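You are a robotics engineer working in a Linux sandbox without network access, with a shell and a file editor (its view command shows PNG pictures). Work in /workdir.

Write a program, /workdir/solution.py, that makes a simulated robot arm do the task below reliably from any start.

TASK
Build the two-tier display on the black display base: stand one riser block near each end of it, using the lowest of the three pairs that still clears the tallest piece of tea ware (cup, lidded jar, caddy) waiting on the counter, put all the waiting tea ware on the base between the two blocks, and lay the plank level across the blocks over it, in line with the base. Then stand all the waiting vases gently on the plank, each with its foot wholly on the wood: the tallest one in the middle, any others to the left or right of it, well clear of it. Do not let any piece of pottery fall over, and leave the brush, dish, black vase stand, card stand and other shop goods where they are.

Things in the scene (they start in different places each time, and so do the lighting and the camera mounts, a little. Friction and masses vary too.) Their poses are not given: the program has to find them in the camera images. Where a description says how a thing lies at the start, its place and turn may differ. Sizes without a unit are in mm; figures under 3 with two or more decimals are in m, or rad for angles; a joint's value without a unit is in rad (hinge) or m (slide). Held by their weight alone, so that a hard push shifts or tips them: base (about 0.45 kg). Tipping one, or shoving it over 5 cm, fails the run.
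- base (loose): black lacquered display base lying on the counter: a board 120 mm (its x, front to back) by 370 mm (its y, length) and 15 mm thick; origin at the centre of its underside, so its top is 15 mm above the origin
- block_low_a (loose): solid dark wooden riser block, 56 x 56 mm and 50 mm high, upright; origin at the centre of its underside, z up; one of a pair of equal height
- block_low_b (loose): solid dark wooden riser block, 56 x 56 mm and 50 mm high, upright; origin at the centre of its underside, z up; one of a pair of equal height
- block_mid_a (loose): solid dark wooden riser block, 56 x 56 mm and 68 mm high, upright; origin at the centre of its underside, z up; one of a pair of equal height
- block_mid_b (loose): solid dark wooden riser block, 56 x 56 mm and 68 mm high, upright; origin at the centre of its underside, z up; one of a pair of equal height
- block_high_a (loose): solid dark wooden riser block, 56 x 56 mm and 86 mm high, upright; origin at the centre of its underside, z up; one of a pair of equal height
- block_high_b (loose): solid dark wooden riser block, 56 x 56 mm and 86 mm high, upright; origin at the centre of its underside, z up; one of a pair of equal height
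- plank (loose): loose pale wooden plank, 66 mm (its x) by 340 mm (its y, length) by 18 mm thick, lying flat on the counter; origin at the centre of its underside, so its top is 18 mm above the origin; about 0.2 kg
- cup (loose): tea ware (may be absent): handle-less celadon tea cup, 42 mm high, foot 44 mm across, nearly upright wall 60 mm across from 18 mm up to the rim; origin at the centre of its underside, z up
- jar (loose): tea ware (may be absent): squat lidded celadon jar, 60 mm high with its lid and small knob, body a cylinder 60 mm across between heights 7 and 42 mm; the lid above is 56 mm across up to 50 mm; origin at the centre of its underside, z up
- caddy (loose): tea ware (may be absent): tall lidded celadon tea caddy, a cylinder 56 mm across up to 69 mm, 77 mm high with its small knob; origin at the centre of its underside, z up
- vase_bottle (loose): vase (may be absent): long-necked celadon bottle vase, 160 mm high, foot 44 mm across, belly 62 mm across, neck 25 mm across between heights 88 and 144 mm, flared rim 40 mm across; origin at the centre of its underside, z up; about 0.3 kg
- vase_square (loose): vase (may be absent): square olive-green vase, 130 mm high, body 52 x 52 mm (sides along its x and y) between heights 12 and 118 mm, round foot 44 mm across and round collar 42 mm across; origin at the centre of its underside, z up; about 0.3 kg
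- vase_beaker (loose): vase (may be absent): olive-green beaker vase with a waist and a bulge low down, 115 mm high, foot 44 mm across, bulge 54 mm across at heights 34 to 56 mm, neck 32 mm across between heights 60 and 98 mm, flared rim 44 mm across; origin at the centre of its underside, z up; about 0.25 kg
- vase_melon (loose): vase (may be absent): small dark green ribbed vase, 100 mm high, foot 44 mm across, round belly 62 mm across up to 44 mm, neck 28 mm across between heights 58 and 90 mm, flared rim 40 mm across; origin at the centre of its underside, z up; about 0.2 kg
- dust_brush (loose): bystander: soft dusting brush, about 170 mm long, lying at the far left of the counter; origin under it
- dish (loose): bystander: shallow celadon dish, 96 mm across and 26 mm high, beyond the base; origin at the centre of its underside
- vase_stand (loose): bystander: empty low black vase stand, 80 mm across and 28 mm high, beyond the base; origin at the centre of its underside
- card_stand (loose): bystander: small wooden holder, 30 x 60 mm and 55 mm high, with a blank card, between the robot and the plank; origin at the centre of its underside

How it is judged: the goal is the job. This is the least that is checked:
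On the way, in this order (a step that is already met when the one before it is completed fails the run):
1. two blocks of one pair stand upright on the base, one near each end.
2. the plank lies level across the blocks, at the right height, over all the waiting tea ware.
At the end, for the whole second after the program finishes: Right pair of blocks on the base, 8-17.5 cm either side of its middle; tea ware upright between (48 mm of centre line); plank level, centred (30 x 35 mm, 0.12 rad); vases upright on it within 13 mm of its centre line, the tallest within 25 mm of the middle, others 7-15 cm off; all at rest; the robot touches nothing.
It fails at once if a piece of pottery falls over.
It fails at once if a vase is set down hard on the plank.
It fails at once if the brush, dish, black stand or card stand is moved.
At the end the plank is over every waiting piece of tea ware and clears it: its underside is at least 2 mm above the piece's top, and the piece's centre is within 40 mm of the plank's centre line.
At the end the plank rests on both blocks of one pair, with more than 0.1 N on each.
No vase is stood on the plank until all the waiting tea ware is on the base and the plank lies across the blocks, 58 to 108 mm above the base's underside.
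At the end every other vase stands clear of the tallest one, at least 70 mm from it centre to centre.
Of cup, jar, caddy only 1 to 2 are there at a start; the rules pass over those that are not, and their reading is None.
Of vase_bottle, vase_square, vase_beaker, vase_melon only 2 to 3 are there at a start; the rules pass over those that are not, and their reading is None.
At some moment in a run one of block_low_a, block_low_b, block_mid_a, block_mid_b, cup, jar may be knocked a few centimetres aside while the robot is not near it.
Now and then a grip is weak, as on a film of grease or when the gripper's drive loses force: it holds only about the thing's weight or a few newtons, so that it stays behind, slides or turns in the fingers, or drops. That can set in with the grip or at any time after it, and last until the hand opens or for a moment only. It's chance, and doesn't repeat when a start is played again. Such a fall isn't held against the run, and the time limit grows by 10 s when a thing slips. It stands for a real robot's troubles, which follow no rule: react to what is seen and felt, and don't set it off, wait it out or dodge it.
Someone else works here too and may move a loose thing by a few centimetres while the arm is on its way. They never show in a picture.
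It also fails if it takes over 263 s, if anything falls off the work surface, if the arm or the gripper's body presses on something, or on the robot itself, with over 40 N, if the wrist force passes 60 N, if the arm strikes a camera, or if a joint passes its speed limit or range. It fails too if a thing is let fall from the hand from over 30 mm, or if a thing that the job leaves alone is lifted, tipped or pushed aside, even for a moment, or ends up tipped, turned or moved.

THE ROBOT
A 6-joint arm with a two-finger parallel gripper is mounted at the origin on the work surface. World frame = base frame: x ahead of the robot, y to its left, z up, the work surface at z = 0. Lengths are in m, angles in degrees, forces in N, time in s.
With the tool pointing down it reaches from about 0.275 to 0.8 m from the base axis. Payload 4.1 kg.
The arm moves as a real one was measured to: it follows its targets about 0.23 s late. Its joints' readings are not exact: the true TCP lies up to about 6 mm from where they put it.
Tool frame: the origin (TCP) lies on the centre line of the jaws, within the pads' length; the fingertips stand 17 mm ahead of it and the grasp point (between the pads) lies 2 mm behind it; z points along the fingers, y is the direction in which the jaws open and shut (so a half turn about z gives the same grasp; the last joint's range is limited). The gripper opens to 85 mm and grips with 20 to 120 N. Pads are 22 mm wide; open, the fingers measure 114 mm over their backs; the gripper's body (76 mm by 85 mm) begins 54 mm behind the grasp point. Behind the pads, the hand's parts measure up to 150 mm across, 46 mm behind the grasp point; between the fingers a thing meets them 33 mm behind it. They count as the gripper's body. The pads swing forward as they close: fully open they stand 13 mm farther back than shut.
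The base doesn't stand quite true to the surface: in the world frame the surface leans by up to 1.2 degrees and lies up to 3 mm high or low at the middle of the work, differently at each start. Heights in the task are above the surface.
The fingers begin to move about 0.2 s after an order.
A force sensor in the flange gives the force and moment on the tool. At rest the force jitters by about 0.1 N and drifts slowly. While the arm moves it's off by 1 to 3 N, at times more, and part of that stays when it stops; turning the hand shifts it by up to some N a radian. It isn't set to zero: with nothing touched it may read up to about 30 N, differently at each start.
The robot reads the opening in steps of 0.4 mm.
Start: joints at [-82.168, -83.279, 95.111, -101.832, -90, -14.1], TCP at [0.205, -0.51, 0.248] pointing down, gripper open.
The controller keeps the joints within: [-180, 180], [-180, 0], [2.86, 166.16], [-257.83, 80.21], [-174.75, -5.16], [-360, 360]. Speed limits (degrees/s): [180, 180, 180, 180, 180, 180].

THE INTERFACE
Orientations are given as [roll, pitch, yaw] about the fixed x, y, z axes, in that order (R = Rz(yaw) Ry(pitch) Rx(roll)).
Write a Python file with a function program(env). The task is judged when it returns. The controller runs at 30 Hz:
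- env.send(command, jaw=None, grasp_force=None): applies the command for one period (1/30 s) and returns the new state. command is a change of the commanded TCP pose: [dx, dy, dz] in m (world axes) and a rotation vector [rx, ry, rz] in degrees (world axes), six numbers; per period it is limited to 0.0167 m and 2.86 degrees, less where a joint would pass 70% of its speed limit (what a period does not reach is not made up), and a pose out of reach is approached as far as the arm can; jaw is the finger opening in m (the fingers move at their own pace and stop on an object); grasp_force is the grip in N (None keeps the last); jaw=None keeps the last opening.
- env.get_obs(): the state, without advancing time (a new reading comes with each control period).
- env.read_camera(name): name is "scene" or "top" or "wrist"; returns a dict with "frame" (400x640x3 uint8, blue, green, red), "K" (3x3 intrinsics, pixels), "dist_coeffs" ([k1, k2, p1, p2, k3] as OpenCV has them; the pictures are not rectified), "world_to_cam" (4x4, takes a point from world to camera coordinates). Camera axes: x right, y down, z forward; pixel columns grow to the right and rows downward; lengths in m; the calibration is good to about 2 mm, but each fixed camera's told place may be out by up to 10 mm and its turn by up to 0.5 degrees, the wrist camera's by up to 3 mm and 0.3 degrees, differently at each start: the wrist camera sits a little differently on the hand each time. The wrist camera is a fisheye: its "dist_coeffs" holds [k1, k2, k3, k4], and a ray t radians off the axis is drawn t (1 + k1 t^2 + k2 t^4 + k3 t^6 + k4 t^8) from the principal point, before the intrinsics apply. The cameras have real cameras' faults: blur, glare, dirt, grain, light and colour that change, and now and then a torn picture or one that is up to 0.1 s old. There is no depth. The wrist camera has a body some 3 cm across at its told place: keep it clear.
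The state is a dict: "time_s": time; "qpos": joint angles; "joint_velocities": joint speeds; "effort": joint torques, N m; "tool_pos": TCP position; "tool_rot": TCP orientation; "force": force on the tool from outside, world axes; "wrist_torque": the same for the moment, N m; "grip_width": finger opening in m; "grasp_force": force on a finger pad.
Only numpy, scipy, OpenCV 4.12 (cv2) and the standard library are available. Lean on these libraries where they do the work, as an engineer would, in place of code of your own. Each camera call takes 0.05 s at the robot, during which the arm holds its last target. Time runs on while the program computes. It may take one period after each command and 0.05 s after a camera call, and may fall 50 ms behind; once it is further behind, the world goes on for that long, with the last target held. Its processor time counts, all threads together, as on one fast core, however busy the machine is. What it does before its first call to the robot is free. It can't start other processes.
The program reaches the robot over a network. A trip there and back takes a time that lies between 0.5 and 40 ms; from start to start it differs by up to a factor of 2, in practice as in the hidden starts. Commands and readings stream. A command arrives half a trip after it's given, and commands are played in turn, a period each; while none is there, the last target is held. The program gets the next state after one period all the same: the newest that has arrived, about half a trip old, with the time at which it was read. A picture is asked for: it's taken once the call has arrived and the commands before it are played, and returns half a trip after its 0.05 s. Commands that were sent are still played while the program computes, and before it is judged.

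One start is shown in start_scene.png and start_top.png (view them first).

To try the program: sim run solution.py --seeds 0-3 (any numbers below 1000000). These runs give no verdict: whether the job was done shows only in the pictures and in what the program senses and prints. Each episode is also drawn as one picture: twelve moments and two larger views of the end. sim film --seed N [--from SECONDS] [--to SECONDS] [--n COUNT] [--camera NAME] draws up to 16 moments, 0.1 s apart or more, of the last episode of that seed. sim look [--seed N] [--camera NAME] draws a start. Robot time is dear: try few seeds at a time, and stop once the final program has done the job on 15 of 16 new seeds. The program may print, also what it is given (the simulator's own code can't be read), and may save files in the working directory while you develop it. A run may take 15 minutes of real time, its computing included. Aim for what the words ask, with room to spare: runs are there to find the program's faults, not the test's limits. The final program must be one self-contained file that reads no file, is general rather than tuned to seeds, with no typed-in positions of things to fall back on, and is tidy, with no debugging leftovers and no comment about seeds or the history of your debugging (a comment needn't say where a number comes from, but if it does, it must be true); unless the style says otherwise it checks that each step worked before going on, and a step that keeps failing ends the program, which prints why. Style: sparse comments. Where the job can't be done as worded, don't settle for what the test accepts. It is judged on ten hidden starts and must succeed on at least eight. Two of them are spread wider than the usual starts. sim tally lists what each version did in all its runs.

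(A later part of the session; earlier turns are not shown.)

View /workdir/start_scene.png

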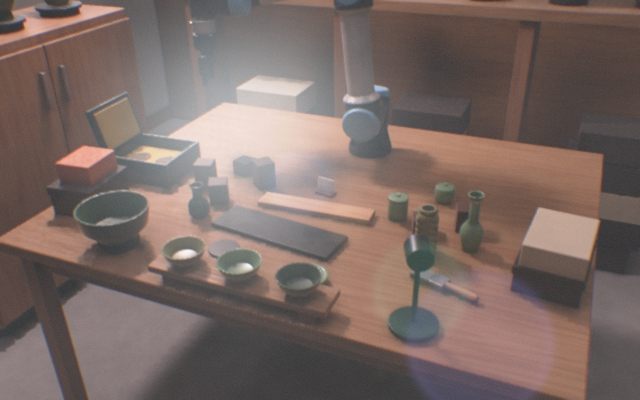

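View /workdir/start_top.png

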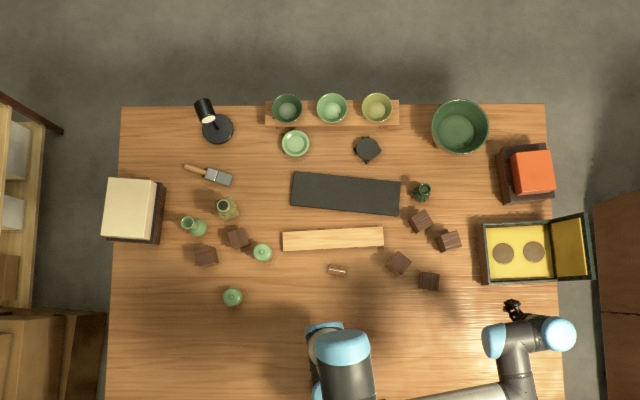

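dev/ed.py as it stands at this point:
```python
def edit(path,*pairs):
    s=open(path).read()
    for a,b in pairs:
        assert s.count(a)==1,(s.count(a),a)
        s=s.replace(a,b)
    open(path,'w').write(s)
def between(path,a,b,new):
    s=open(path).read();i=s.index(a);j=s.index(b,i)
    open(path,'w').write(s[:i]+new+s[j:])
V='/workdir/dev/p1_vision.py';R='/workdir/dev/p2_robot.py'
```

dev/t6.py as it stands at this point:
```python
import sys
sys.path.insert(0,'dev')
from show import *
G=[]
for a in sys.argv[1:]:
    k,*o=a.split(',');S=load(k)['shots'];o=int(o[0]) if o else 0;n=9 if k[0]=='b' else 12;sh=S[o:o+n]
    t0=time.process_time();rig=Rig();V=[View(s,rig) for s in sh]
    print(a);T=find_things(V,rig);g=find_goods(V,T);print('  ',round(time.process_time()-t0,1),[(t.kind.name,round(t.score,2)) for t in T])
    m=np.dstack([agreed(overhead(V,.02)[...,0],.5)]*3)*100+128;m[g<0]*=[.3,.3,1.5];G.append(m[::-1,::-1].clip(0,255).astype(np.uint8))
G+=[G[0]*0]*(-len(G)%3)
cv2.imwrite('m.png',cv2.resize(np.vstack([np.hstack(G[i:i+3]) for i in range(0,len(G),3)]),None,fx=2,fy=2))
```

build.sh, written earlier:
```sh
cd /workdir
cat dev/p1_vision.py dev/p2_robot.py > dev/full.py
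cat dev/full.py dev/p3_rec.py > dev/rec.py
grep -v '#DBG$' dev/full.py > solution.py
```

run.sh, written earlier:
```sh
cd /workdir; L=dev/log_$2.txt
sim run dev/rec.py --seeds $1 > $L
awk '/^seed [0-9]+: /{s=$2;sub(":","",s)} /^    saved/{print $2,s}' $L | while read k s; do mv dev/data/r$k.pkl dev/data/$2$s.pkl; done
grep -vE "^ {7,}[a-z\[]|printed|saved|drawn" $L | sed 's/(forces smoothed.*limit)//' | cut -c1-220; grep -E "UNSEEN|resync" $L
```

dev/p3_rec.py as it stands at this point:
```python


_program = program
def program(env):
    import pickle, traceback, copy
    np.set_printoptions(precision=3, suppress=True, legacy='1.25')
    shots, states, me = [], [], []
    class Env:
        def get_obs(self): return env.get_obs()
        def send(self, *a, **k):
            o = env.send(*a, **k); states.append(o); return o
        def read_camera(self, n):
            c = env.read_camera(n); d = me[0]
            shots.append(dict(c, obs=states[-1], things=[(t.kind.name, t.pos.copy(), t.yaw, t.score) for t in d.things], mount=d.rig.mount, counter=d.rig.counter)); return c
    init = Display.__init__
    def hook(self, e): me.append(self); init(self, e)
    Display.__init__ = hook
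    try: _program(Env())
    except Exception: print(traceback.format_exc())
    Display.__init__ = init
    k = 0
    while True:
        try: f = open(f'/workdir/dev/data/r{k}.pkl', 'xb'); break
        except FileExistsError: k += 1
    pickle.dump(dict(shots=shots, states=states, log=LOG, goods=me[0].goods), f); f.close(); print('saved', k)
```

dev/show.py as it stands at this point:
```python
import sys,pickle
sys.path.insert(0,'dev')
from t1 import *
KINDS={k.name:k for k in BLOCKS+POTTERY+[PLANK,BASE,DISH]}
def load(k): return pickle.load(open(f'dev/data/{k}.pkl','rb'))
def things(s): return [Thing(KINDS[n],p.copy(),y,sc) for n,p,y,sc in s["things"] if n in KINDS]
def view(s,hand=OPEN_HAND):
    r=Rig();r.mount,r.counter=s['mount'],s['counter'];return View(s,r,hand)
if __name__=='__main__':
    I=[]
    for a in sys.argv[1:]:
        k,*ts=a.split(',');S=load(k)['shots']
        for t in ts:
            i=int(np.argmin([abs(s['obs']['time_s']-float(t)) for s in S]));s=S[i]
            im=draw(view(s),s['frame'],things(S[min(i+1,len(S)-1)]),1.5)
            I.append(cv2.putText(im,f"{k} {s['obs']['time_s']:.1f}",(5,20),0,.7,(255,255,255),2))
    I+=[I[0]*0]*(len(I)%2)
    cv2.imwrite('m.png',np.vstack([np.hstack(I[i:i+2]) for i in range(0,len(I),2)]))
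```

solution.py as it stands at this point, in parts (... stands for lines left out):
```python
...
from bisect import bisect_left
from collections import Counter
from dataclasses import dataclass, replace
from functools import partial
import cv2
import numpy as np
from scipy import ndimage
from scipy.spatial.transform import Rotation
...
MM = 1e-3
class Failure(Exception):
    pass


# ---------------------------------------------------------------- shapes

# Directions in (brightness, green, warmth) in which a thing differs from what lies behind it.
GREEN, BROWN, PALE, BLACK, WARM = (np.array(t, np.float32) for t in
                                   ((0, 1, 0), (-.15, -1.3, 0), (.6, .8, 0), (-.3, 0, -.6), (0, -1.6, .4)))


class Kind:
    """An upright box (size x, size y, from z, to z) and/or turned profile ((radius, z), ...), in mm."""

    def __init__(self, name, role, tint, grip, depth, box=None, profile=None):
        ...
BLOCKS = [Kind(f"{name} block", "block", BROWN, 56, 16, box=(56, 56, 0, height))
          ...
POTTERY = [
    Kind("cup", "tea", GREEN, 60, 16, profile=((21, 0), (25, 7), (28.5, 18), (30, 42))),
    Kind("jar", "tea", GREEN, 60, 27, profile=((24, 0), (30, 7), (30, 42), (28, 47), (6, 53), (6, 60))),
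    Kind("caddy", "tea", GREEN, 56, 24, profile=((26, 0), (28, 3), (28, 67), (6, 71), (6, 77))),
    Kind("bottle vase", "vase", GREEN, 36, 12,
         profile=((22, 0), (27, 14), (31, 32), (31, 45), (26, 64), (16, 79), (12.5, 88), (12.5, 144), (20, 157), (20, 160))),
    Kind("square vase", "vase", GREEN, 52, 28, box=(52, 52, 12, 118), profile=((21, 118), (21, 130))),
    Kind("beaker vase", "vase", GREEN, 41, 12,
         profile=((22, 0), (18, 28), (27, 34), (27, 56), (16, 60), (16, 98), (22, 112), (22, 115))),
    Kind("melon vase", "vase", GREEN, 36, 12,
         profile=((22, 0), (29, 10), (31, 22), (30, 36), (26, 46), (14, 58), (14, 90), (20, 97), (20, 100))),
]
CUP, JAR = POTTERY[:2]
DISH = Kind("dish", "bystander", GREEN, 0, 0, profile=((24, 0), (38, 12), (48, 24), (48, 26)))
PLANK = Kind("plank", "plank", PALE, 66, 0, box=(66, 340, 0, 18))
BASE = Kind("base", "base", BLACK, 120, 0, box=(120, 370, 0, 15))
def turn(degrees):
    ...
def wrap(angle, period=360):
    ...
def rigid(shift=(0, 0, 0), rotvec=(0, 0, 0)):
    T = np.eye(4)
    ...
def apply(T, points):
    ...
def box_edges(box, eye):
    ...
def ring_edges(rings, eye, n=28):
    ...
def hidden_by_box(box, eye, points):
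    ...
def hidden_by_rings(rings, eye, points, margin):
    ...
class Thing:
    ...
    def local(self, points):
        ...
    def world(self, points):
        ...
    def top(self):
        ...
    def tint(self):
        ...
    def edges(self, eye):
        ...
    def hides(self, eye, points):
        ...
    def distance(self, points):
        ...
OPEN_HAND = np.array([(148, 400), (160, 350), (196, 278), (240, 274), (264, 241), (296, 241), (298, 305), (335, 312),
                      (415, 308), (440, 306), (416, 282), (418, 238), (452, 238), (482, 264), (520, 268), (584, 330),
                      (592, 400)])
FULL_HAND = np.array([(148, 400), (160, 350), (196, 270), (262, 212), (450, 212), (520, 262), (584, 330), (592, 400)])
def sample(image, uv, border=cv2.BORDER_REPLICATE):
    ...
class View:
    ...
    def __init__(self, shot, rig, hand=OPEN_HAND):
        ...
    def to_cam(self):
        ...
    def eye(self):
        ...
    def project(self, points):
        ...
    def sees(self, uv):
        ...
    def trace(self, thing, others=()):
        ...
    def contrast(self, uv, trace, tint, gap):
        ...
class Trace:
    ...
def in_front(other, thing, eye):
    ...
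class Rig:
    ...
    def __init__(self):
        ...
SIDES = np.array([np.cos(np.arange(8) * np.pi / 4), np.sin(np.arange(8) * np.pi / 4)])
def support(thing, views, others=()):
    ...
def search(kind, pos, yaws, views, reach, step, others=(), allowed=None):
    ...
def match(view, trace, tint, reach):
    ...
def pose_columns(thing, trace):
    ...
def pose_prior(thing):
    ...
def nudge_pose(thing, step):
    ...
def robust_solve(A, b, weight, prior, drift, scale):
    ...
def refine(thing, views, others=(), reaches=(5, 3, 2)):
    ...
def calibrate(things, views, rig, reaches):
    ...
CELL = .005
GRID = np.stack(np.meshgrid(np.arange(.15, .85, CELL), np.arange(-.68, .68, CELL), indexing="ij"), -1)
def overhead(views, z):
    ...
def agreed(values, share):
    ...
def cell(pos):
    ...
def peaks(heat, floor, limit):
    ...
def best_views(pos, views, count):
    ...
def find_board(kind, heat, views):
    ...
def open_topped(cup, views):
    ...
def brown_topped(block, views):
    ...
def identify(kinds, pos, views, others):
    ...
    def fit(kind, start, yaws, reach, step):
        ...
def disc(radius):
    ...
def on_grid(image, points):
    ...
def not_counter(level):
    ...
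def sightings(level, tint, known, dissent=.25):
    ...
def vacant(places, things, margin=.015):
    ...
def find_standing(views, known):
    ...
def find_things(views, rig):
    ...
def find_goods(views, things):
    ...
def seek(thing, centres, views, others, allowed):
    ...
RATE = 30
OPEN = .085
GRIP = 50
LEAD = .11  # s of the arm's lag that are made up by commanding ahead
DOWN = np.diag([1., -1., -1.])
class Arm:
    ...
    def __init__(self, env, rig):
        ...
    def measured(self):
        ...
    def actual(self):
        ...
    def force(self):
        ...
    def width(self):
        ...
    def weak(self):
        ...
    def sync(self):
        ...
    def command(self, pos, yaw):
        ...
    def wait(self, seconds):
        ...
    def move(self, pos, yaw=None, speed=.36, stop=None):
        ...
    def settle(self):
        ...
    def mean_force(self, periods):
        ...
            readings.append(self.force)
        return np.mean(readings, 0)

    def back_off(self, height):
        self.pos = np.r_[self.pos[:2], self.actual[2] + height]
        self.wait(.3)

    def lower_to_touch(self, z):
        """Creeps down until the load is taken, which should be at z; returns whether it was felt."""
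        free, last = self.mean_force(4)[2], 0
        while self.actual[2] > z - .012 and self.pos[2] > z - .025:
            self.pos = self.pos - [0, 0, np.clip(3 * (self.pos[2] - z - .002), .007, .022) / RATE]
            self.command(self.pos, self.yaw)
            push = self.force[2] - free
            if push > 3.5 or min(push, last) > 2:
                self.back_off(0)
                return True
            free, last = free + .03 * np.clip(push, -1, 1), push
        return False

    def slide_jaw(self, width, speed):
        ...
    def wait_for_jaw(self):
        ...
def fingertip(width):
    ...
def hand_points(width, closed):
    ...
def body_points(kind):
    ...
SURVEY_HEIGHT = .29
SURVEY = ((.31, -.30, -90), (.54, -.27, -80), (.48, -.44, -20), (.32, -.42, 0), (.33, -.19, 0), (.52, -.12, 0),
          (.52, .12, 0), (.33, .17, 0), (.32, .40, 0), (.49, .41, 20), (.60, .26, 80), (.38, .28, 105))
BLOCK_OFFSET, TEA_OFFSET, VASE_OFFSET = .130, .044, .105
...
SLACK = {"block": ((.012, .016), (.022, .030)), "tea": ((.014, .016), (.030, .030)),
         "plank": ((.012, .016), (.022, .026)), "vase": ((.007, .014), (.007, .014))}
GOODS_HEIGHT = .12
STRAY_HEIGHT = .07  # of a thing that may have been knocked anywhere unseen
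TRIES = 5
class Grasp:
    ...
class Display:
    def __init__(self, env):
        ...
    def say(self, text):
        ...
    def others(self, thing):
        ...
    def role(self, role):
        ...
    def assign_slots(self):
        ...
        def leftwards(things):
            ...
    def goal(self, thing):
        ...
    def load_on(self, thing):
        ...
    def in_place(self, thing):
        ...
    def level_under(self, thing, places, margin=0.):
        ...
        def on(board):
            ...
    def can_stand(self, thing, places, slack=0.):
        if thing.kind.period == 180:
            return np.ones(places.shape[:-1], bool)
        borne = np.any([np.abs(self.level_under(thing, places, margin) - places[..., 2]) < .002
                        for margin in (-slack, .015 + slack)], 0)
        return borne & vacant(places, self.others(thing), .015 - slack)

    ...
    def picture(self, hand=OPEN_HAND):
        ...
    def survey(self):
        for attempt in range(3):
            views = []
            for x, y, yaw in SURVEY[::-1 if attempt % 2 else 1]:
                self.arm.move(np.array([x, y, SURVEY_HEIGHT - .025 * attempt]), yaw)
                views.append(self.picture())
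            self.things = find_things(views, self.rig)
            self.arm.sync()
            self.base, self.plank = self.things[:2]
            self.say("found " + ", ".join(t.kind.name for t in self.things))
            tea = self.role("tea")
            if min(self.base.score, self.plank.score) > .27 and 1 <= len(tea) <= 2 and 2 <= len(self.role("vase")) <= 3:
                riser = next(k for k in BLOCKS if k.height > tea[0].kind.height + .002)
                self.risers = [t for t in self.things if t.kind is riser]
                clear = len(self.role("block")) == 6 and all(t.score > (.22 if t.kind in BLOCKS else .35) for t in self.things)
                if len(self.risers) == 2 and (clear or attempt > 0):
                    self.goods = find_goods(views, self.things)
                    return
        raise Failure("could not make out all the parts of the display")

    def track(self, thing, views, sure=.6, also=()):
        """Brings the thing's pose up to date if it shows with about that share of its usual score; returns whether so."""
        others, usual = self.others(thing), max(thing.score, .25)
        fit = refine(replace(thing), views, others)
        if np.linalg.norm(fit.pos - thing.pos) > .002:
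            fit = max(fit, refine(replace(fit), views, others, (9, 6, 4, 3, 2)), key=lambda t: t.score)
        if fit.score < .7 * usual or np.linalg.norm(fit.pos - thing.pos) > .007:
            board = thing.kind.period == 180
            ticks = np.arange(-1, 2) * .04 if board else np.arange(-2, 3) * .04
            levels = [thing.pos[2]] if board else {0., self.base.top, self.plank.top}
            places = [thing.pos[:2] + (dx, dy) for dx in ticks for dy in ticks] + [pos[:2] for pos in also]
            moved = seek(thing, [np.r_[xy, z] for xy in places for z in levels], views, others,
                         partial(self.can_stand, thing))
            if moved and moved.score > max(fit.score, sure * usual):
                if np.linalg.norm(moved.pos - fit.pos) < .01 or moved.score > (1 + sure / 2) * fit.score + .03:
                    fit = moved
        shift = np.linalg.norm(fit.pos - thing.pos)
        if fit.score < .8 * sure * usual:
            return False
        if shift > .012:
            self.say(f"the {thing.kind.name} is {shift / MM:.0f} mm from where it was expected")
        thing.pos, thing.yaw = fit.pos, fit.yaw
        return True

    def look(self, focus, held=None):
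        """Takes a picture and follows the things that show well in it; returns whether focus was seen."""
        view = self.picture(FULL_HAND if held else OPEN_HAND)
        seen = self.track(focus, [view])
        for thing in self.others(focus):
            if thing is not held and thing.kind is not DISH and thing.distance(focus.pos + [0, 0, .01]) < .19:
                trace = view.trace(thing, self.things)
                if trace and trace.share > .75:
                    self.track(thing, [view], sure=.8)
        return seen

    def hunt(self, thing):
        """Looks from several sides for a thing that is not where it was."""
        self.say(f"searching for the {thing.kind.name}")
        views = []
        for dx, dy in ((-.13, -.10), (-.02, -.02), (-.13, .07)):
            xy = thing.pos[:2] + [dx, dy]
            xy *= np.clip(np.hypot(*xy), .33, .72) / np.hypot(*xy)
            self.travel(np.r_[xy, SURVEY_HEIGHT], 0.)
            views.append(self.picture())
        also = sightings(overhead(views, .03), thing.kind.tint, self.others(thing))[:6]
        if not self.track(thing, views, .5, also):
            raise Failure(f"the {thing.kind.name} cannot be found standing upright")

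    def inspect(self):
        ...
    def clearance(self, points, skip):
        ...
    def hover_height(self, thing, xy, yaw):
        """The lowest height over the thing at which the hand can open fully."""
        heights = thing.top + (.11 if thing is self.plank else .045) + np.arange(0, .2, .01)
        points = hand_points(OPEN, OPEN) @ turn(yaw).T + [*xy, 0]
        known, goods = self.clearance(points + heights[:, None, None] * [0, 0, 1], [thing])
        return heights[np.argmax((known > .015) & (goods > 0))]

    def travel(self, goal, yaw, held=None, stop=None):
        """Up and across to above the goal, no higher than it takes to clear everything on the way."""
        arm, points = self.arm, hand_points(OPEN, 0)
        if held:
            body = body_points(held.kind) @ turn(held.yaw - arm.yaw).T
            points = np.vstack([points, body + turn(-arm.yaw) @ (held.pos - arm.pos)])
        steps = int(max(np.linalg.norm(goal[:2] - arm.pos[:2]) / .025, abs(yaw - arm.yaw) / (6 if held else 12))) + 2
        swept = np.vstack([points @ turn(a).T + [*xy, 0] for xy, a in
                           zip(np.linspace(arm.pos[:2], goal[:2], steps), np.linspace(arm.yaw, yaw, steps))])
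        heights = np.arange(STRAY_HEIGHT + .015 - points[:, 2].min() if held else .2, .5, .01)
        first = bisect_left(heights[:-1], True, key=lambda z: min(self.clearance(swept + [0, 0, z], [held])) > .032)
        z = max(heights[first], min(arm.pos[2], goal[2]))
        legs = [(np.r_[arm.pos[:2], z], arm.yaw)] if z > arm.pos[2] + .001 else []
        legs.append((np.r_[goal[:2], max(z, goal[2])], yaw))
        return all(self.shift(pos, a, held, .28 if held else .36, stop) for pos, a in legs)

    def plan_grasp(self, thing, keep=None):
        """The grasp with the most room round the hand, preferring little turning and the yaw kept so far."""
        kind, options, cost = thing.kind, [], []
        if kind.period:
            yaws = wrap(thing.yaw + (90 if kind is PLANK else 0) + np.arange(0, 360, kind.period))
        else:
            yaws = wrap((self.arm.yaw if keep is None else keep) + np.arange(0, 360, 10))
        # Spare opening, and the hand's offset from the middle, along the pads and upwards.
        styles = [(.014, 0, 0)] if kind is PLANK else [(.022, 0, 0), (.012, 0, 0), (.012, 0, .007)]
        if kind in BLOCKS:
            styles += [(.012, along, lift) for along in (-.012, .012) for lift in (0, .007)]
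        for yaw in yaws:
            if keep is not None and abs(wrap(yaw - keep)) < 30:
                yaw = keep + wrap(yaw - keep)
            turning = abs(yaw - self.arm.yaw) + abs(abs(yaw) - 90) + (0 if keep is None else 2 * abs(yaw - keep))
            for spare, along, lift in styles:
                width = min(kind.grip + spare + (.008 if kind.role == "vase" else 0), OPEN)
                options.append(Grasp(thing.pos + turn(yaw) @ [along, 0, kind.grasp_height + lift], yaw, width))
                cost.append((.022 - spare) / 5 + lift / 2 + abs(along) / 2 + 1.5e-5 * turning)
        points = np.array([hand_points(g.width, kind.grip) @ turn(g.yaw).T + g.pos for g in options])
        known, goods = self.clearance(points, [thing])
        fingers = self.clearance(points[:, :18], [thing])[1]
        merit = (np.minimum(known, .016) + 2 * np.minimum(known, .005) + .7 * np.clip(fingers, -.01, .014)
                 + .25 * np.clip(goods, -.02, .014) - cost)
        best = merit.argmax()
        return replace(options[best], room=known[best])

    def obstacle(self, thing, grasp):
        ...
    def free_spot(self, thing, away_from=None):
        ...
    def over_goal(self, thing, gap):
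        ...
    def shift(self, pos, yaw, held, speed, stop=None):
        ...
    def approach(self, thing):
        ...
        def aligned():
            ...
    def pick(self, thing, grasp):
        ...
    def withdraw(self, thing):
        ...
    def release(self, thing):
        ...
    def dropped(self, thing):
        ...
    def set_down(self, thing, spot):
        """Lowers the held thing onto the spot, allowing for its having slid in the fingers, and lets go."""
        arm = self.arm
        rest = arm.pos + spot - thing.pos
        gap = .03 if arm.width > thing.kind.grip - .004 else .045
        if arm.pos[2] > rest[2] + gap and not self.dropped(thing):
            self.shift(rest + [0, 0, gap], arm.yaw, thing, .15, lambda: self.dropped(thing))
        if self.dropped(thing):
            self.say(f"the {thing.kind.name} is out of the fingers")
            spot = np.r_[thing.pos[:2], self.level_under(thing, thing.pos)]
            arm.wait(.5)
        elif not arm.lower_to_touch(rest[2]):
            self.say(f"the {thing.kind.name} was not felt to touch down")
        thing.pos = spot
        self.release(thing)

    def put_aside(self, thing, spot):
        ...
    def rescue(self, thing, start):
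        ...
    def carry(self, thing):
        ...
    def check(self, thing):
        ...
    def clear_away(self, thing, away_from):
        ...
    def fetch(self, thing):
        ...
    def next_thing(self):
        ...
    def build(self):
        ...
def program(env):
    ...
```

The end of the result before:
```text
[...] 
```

```bash
cd /workdir/dev; python3 - <<'E'
from ed import *
edit(V,("(.6, .8, 0)","(.6, 2.5, 0)"))
edit(R,("GRIP / 2",".8 * GRIP"),
("def lower_to_touch(self, z):","def lower_to_touch(self, z, speed=.022):"),(".007, .022)",".0055, speed)"),
("elif not arm.lower_to_touch(rest[2]):","elif not arm.lower_to_touch(rest[2], .016 if thing.kind.role == \"vase\" else .022):"),
("""        if thing.kind.period == 180:
            return np.ones(places.shape[:-1], bool)
""","""        others = self.others(thing)
        if thing.kind.period == 180:
            middle = body_points(thing.kind) * [.5, .8, 1] @ turn(thing.yaw).T + [0, 0, .008]
            return self.clearance(places[..., None, :] + middle, [thing])[0] > 0
"""),
("return borne & vacant(places, self.others(thing), .015 - slack)","return borne & vacant(places, others, .015 - slack) & (on_grid(self.goods, places) > -.02)"),
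("        seen = self.track(focus, [view])\n","        seen = self.track(focus, [view], .8 if held else .6)\n"),
("if thing is not held and thing.kind is not DISH and thing.distance","if thing is not held and thing.kind.role in SMALL and thing.distance"),
("TRIES = 5\n","TRIES = 5\nSMALL = (\"block\", \"tea\", \"vase\")\n"),
('''        also = sightings(overhead(views, .03), thing.kind.tint, self.others(thing))[:6]
        if not self.track(thing, views, .5, also):
''','''        also = sightings(overhead(views, .03), thing.kind.tint, self.others(thing)) if thing.kind.role in SMALL else []
        if not (self.track(thing, views, .75, also[:6]) or self.track(thing, views, .5)):
'''),
("        others = self.others(thing)\n        if thing.kind.period == 180:","        if thing.kind.role not in SMALL:"),
("vacant(places, others, .015 - slack)","vacant(places, self.others(thing), .015 - slack)"),
("board = thing.kind.period == 180\n","board = thing.kind.role not in SMALL\n"),
("< .7 * usual or np.linalg","< .7 * usual or np.linalg"),
("(.22 if t.kind in BLOCKS else .35)","(.22 if t.kind in BLOCKS else .33)"),
)
between(R,"    def travel(","    def plan_grasp(",'''    def safe_height(self, route, held):
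        """The lowest height at which the hand and its load clear everything along the (xy, yaw) route."""
        arm, points, swept = self.arm, hand_points(OPEN, 0), []
        if held:
            body = body_points(held.kind) @ turn(held.yaw - arm.yaw).T
            points = np.vstack([points, body + turn(-arm.yaw) @ (held.pos - arm.pos)])
        for (xy0, yaw0), (xy1, yaw1) in zip([(arm.pos[:2], arm.yaw)] + route, route):
            steps = int(max(np.linalg.norm(xy1 - xy0) / .025, abs(yaw1 - yaw0) / (6 if held else 12))) + 2
            swept += [points @ turn(yaw).T + [*xy, 0]
                      for xy, yaw in zip(np.linspace(xy0, xy1, steps), np.linspace(yaw0, yaw1, steps))]
        swept = np.vstack(swept)
        heights = np.arange(STRAY_HEIGHT + .015 - points[:, 2].min() if held else .2, .5, .01)
        return heights[bisect_left(heights[:-1], True,
                                   key=lambda z: min(self.clearance(swept + [0, 0, z], [held])) > .032)]

    def travel(self, goal, yaw, held=None, stop=None):
        """Up and across to above the goal; a vase goes round the front of the display if that keeps it lower."""
        arm, route = self.arm, [(goal[:2], yaw)]
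        z = max(self.safe_height(route, held), min(arm.pos[2], goal[2]))
        if held and held.kind.role == "vase" and z > goal[2] + .03:
            detour = [((goal + turn(self.base.yaw) @ [-.17, 0, 0])[:2], yaw)] + route
            lower = max(self.safe_height(detour, held), min(arm.pos[2], goal[2]))
            if lower < z - .025 and np.hypot(*detour[0][0]) > .33:
                route, z = detour, lower
        legs = [(np.r_[arm.pos[:2], z], arm.yaw)] if z > arm.pos[2] + .001 else []
        legs += [(np.r_[xy, max(z, goal[2])], a) for xy, a in route]
        return all(self.shift(pos, a, held, .28 if held else .36, stop) for pos, a in legs)

''')
s=open('p3_rec.py').read()
s=s.replace("    except Exception: print(traceback.format_exc())","    except BaseException: print(traceback.format_exc()[-1500:])")
s=s.replace("            shots.append(","            if len(shots) == 12: pickle.dump(dict(shots=shots), open(f'/workdir/dev/data/survey_{shots[0][\"frame\"].sum()}.pkl', 'wb'))\n            shots.append(") if False else s
open('p3_rec.py','w').write(s)
E
sh build.sh; cd ..; python3 - <<'E'
import pickle,numpy as np
for k in ('d7','d13','d14','d16','c5','c10','c11'):
    S=pickle.load(open(f'dev/data/{k}.pkl','rb'))['states'];f=np.array([s['grasp_force'] for s in S])
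    m=f>1;seg=np.flatnonzero(np.diff(m.astype(int)));print(k,[round(f[a+6:b-2].min(),1) for a,b in zip(seg[::2],seg[1::2]) if b-a>10])
E
OMP_NUM_THREADS=1 python3 dev/t6.py d9 d13 d15 | grep -v fits | cut -c1-100
cat dev/full.py - dev/p3_rec.py > dev/force.py <<'E'
_fetch=Display.fetch; _pg=Display.plan_grasp
def fetch(self,thing):
    if thing.kind.role=='vase' and self.slots[thing]!=0 and not hasattr(self,'did'):
        self.did=1; self.slots[self.role('tea')[0]]+=.04; self.say('FORCED tea out of place'); return
    if thing.kind.role=='tea' and not hasattr(self,'did2'):
        self.did2=1; self.clear_away(min(self.role('vase'),key=lambda t:np.linalg.norm(t.pos-thing.pos)),thing); self.hunt(thing); return
    _fetch(self,thing)
Display.fetch=fetch
E
sim run dev/force.py --seeds 16 | grep -vE "^ {7,}[a-z\[]"; sh dev/run.sh 12,18-20 e
```

```text
d7 [np.float64(52.1), np.float64(53.0), np.float64(52.4), np.float64(52.4), np.float64(52.9), np.float64(3.2), np.float64(52.9), np.float64(52.4), np.float64(49.9), np.float64(49.4)]
d13 [np.float64(53.4), np.float64(53.1), np.float64(28.6), np.float64(52.6), np.float64(3.5), np.float64(53.3), np.float64(49.4), np.float64(49.4)]
d14 [np.float64(51.9), np.float64(52.5), np.float64(52.6), np.float64(52.8), np.float64(4.5), np.float64(52.9), np.float64(49.4), np.float64(52.5)]
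d16 [np.float64(52.4), np.float64(53.5), np.float64(52.4), np.float64(2.8), np.float64(53.0), np.float64(52.5), np.float64(49.4)]
c5 [np.float64(53.1), np.float64(53.1), np.float64(52.9), np.float64(52.4), np.float64(2.9), np.float64(53.1), np.float64(49.4), np.float64(52.3), np.float64(49.4)]
c10 [np.float64(53.0), np.float64(53.0), np.float64(52.0), np.float64(52.3), np.float64(4.0), np.float64(52.7), np.float64(52.5), np.float64(49.4)]
c11 [np.float64(52.6), np.float64(53.3), np.float64(52.5), np.float64(2.7), np.float64(53.1), np.float64(52.5), np.float64(49.9)]
d9
   4.3 [('base', 0.5), ('plank', 0.45), ('dish', 0.7), ('cup', 0.64), ('caddy', 0.6), ('bottle vase'
d13
   4.4 [('base', 0.5), ('plank', 0.45), ('dish', 0.71), ('cup', 0.61), ('jar', 0.58), ('bottle vase'
d15
   4.3 [('base', 0.52), ('plank', 0.48), ('dish', 0.69), ('cup', 0.65), ('beaker vase', 0.56), ('jar
seed 16: ran (248.61 s, 8.11 s of it while the program computed)
  peaks (forces smoothed over 0.04 s; joint_speed as a share of its limit): {'wrist_N': 18.76, 'joint_speed': 0.51}; upsets: ['block_low_a was moved 20 mm at 41.3 s']
  printed:
      17.6 s  found base, plank, dish, jar, square vase, melon vase, high block, mid block, low block, low block, high block, mid block
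      17.6 s  fetching the mid block
      39.5 s  fetching the mid block
      42.4 s  the low block is 21 mm from where it was expected
      57.1 s  moving the melon vase out of the way of the jar
      66.4 s  searching for the jar
      71.6 s  fetching the jar
      78.2 s  the grip on the jar is weak
      81.8 s  the jar was not felt to touch down
      84.1 s  fetching the jar
      88.8 s  the grip on the jar is weak
      92.1 s  fetching the jar
     110.3 s  fetching the plank
     129.9 s  fetching the square vase
     146.3 s  FORCED tea out of place
     146.3 s  moving the square vase out of the way of the jar
     159.5 s  moving the plank out of the way of the jar
     172.4 s  fetching the jar
     191.0 s  fetching the plank
     212.7 s  fetching the square vase
     227.6 s  fetching the melon vase
     247.1 s  the display is complete
    saved 0
seed 16 drawn, picture: /workdir/pics/film_30_16.png
1 run
seed 12: ran (142.49 s, 8.67 s of it while the program computed)
  peaks : {'wrist_N': 15.35, 'joint_speed': 0.51}; upsets: ['block_low_b knocked at 14.6 s']
      17.6 s  found base, plank, dish, bottle vase, caddy, jar, beaker vase, high block, low block, mid block, high block, mid block, low block
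      17.6 s  fetching the high block
      40.4 s  fetching the high block
      57.3 s  fetching the caddy
      74.6 s  fetching the jar
      95.0 s  fetching the plank
     114.8 s  the plank is 22 mm from where it was expected
     114.8 s  fetching the plank
     116.9 s  the plank is 22 mm from where it was expected
     121.3 s  the plank is 22 mm from where it was expected
     121.3 s  fetching the plank
     123.4 s  the plank is 22 mm from where it was expected
     127.8 s  the plank is 22 mm from where it was expected
     127.8 s  fetching the plank
     129.8 s  the plank is 22 mm from where it was expected
     134.3 s  the plank is 22 mm from where it was expected
     134.3 s  fetching the plank
     136.3 s  the plank is 22 mm from where it was expected
     140.7 s  the plank is 22 mm from where it was expected
    stopped: the plank is still not where it should be after 5 tries
seed 18: ran (171.53 s, 8.84 s of it while the program computed)
  peaks : {'wrist_N': 16.9, 'joint_speed': 0.51}; upsets: ['block_mid_a knocked at 7.5 s', 'block_low_a was moved 35 mm at 59.8 s']
      17.6 s  found base, plank, dish, cup, caddy, bottle vase, square vase, melon vase, high block, low block, mid block, mid block, low block, high block
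      17.6 s  fetching the high block
      39.5 s  fetching the high block
      56.1 s  fetching the cup
      60.2 s  the low block is 35 mm from where it was expected
      73.3 s  fetching the caddy
      93.3 s  fetching the plank
     113.9 s  fetching the bottle vase
     130.1 s  fetching the square vase
     148.1 s  fetching the melon vase
     169.8 s  the display is complete
seed 19: ran (246.02 s, 13.72 s of it while the program computed)
  peaks : {'wrist_N': 17.2, 'joint_speed': 0.51}; upsets: ['cup knocked at 11.9 s']
      17.6 s  found base, plank, dish, caddy, beaker vase, bottle vase, square vase, cup, low block, mid block, high block, high block, mid block, low block
      17.6 s  fetching the high block
      42.0 s  fetching the high block
      57.6 s  fetching the cup
      74.1 s  fetching the caddy
      83.4 s  the grip on the caddy is weak
      89.0 s  fetching the caddy
     107.5 s  fetching the plank
     127.5 s  fetching the bottle vase
     143.6 s  fetching the beaker vase
     150.4 s  the grip on the beaker vase is weak
     154.2 s  fetching the beaker vase
     167.5 s  fetching the square vase
     190.3 s  the plank is 82 mm from where it was expected
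     190.3 s  moving the beaker vase out of the way of the plank
     204.1 s  moving the square vase out of the way of the plank
     208.3 s  the high block is 16 mm from where it was expected
     220.3 s  moving the bottle vase out of the way of the plank
     236.1 s  fetching the plank
     238.2 s  searching for the plank
    stopped: the plank cannot be found standing upright
seed 20: ran (169.92 s, 6.74 s of it while the program computed)
  peaks : {'wrist_N': 14.04, 'joint_speed': 0.51}; upsets: ['block_low_a was moved 26 mm at 25.3 s']
      17.6 s  found base, plank, dish, caddy, jar, square vase, melon vase, low block, mid block, high block, high block, low block, mid block
      17.6 s  fetching the high block
      26.6 s  the low block is 26 mm from where it was expected
      31.4 s  the grip on the high block is weak
      35.1 s  fetching the high block
      48.2 s  fetching the high block
      55.3 s  the grip on the high block is weak
      59.0 s  fetching the high block
      71.8 s  fetching the jar
      88.3 s  fetching the caddy
     109.7 s  fetching the plank
     129.8 s  fetching the square vase
     147.9 s  fetching the melon vase
     168.4 s  the display is complete
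4 run
          track high block: 0.18 0.18/0.41 d=[ 0.6 -0.4  0. ] 3.5 UNSEEN 0.8
          track cup: 0.14 0.14/0.53 d=[2.  0.2 0. ] 0.0 UNSEEN 0.8
          track high block: 0.11 0.11/0.46 d=[ 0.8 -1.3  0. ] 2.2 UNSEEN 0.8
          track high block: 0.10 0.25/0.40 d=[-7.4 13.6  0. ] -1.7 UNSEEN 0.8
          track caddy: 0.22 0.22/0.65 d=[ 1.6 -0.8  0. ] 0.0 UNSEEN 0.8
          track high block: 0.17 0.19/0.40 d=[12.4  0.1  0. ] -1.9 UNSEEN 0.8
          track caddy: 0.08 0.09/0.65 d=[-6.2 -4.7  0. ] 0.0 UNSEEN 0.8
          track high block: 0.15 0.15/0.40 d=[0.8 6.3 0. ] -4.3 UNSEEN 0.8
          track caddy: 0.08 0.08/0.65 d=[-5.9 -2.8  0. ] 0.0 UNSEEN 0.8
          track high block: 0.18 0.18/0.40 d=[0.4 7.4 0. ] -3.9 UNSEEN 0.8
          track caddy: 0.16 0.16/0.65 d=[1.9 0.4 0. ] 0.0 UNSEEN 0.8
          track cup: 0.15 0.15/0.53 d=[ 1.7 -1.1  0. ] 0.0 UNSEEN 0.8
          track high block: 0.10 0.11/0.40 d=[  7.5 -13.6   0. ] -14.3 UNSEEN 0.8
          track plank: 0.09 0.10/0.49 d=[-8.4 -9.1  0. ] -3.6 UNSEEN 0.6
          track caddy: 0.05 0.05/0.65 d=[0.7 1.  0. ] 0.0 UNSEEN 0.8
          track high block: 0.08 0.09/0.40 d=[6.3 0.3 0. ] 2.3 UNSEEN 0.8
          track plank: 0.10 0.10/0.49 d=[ 2.3 -5.   0. ] 0.2 UNSEEN 0.75
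          track plank: 0.10 0.10/0.49 d=[ 2.3 -5.   0. ] 0.2 UNSEEN 0.5
```

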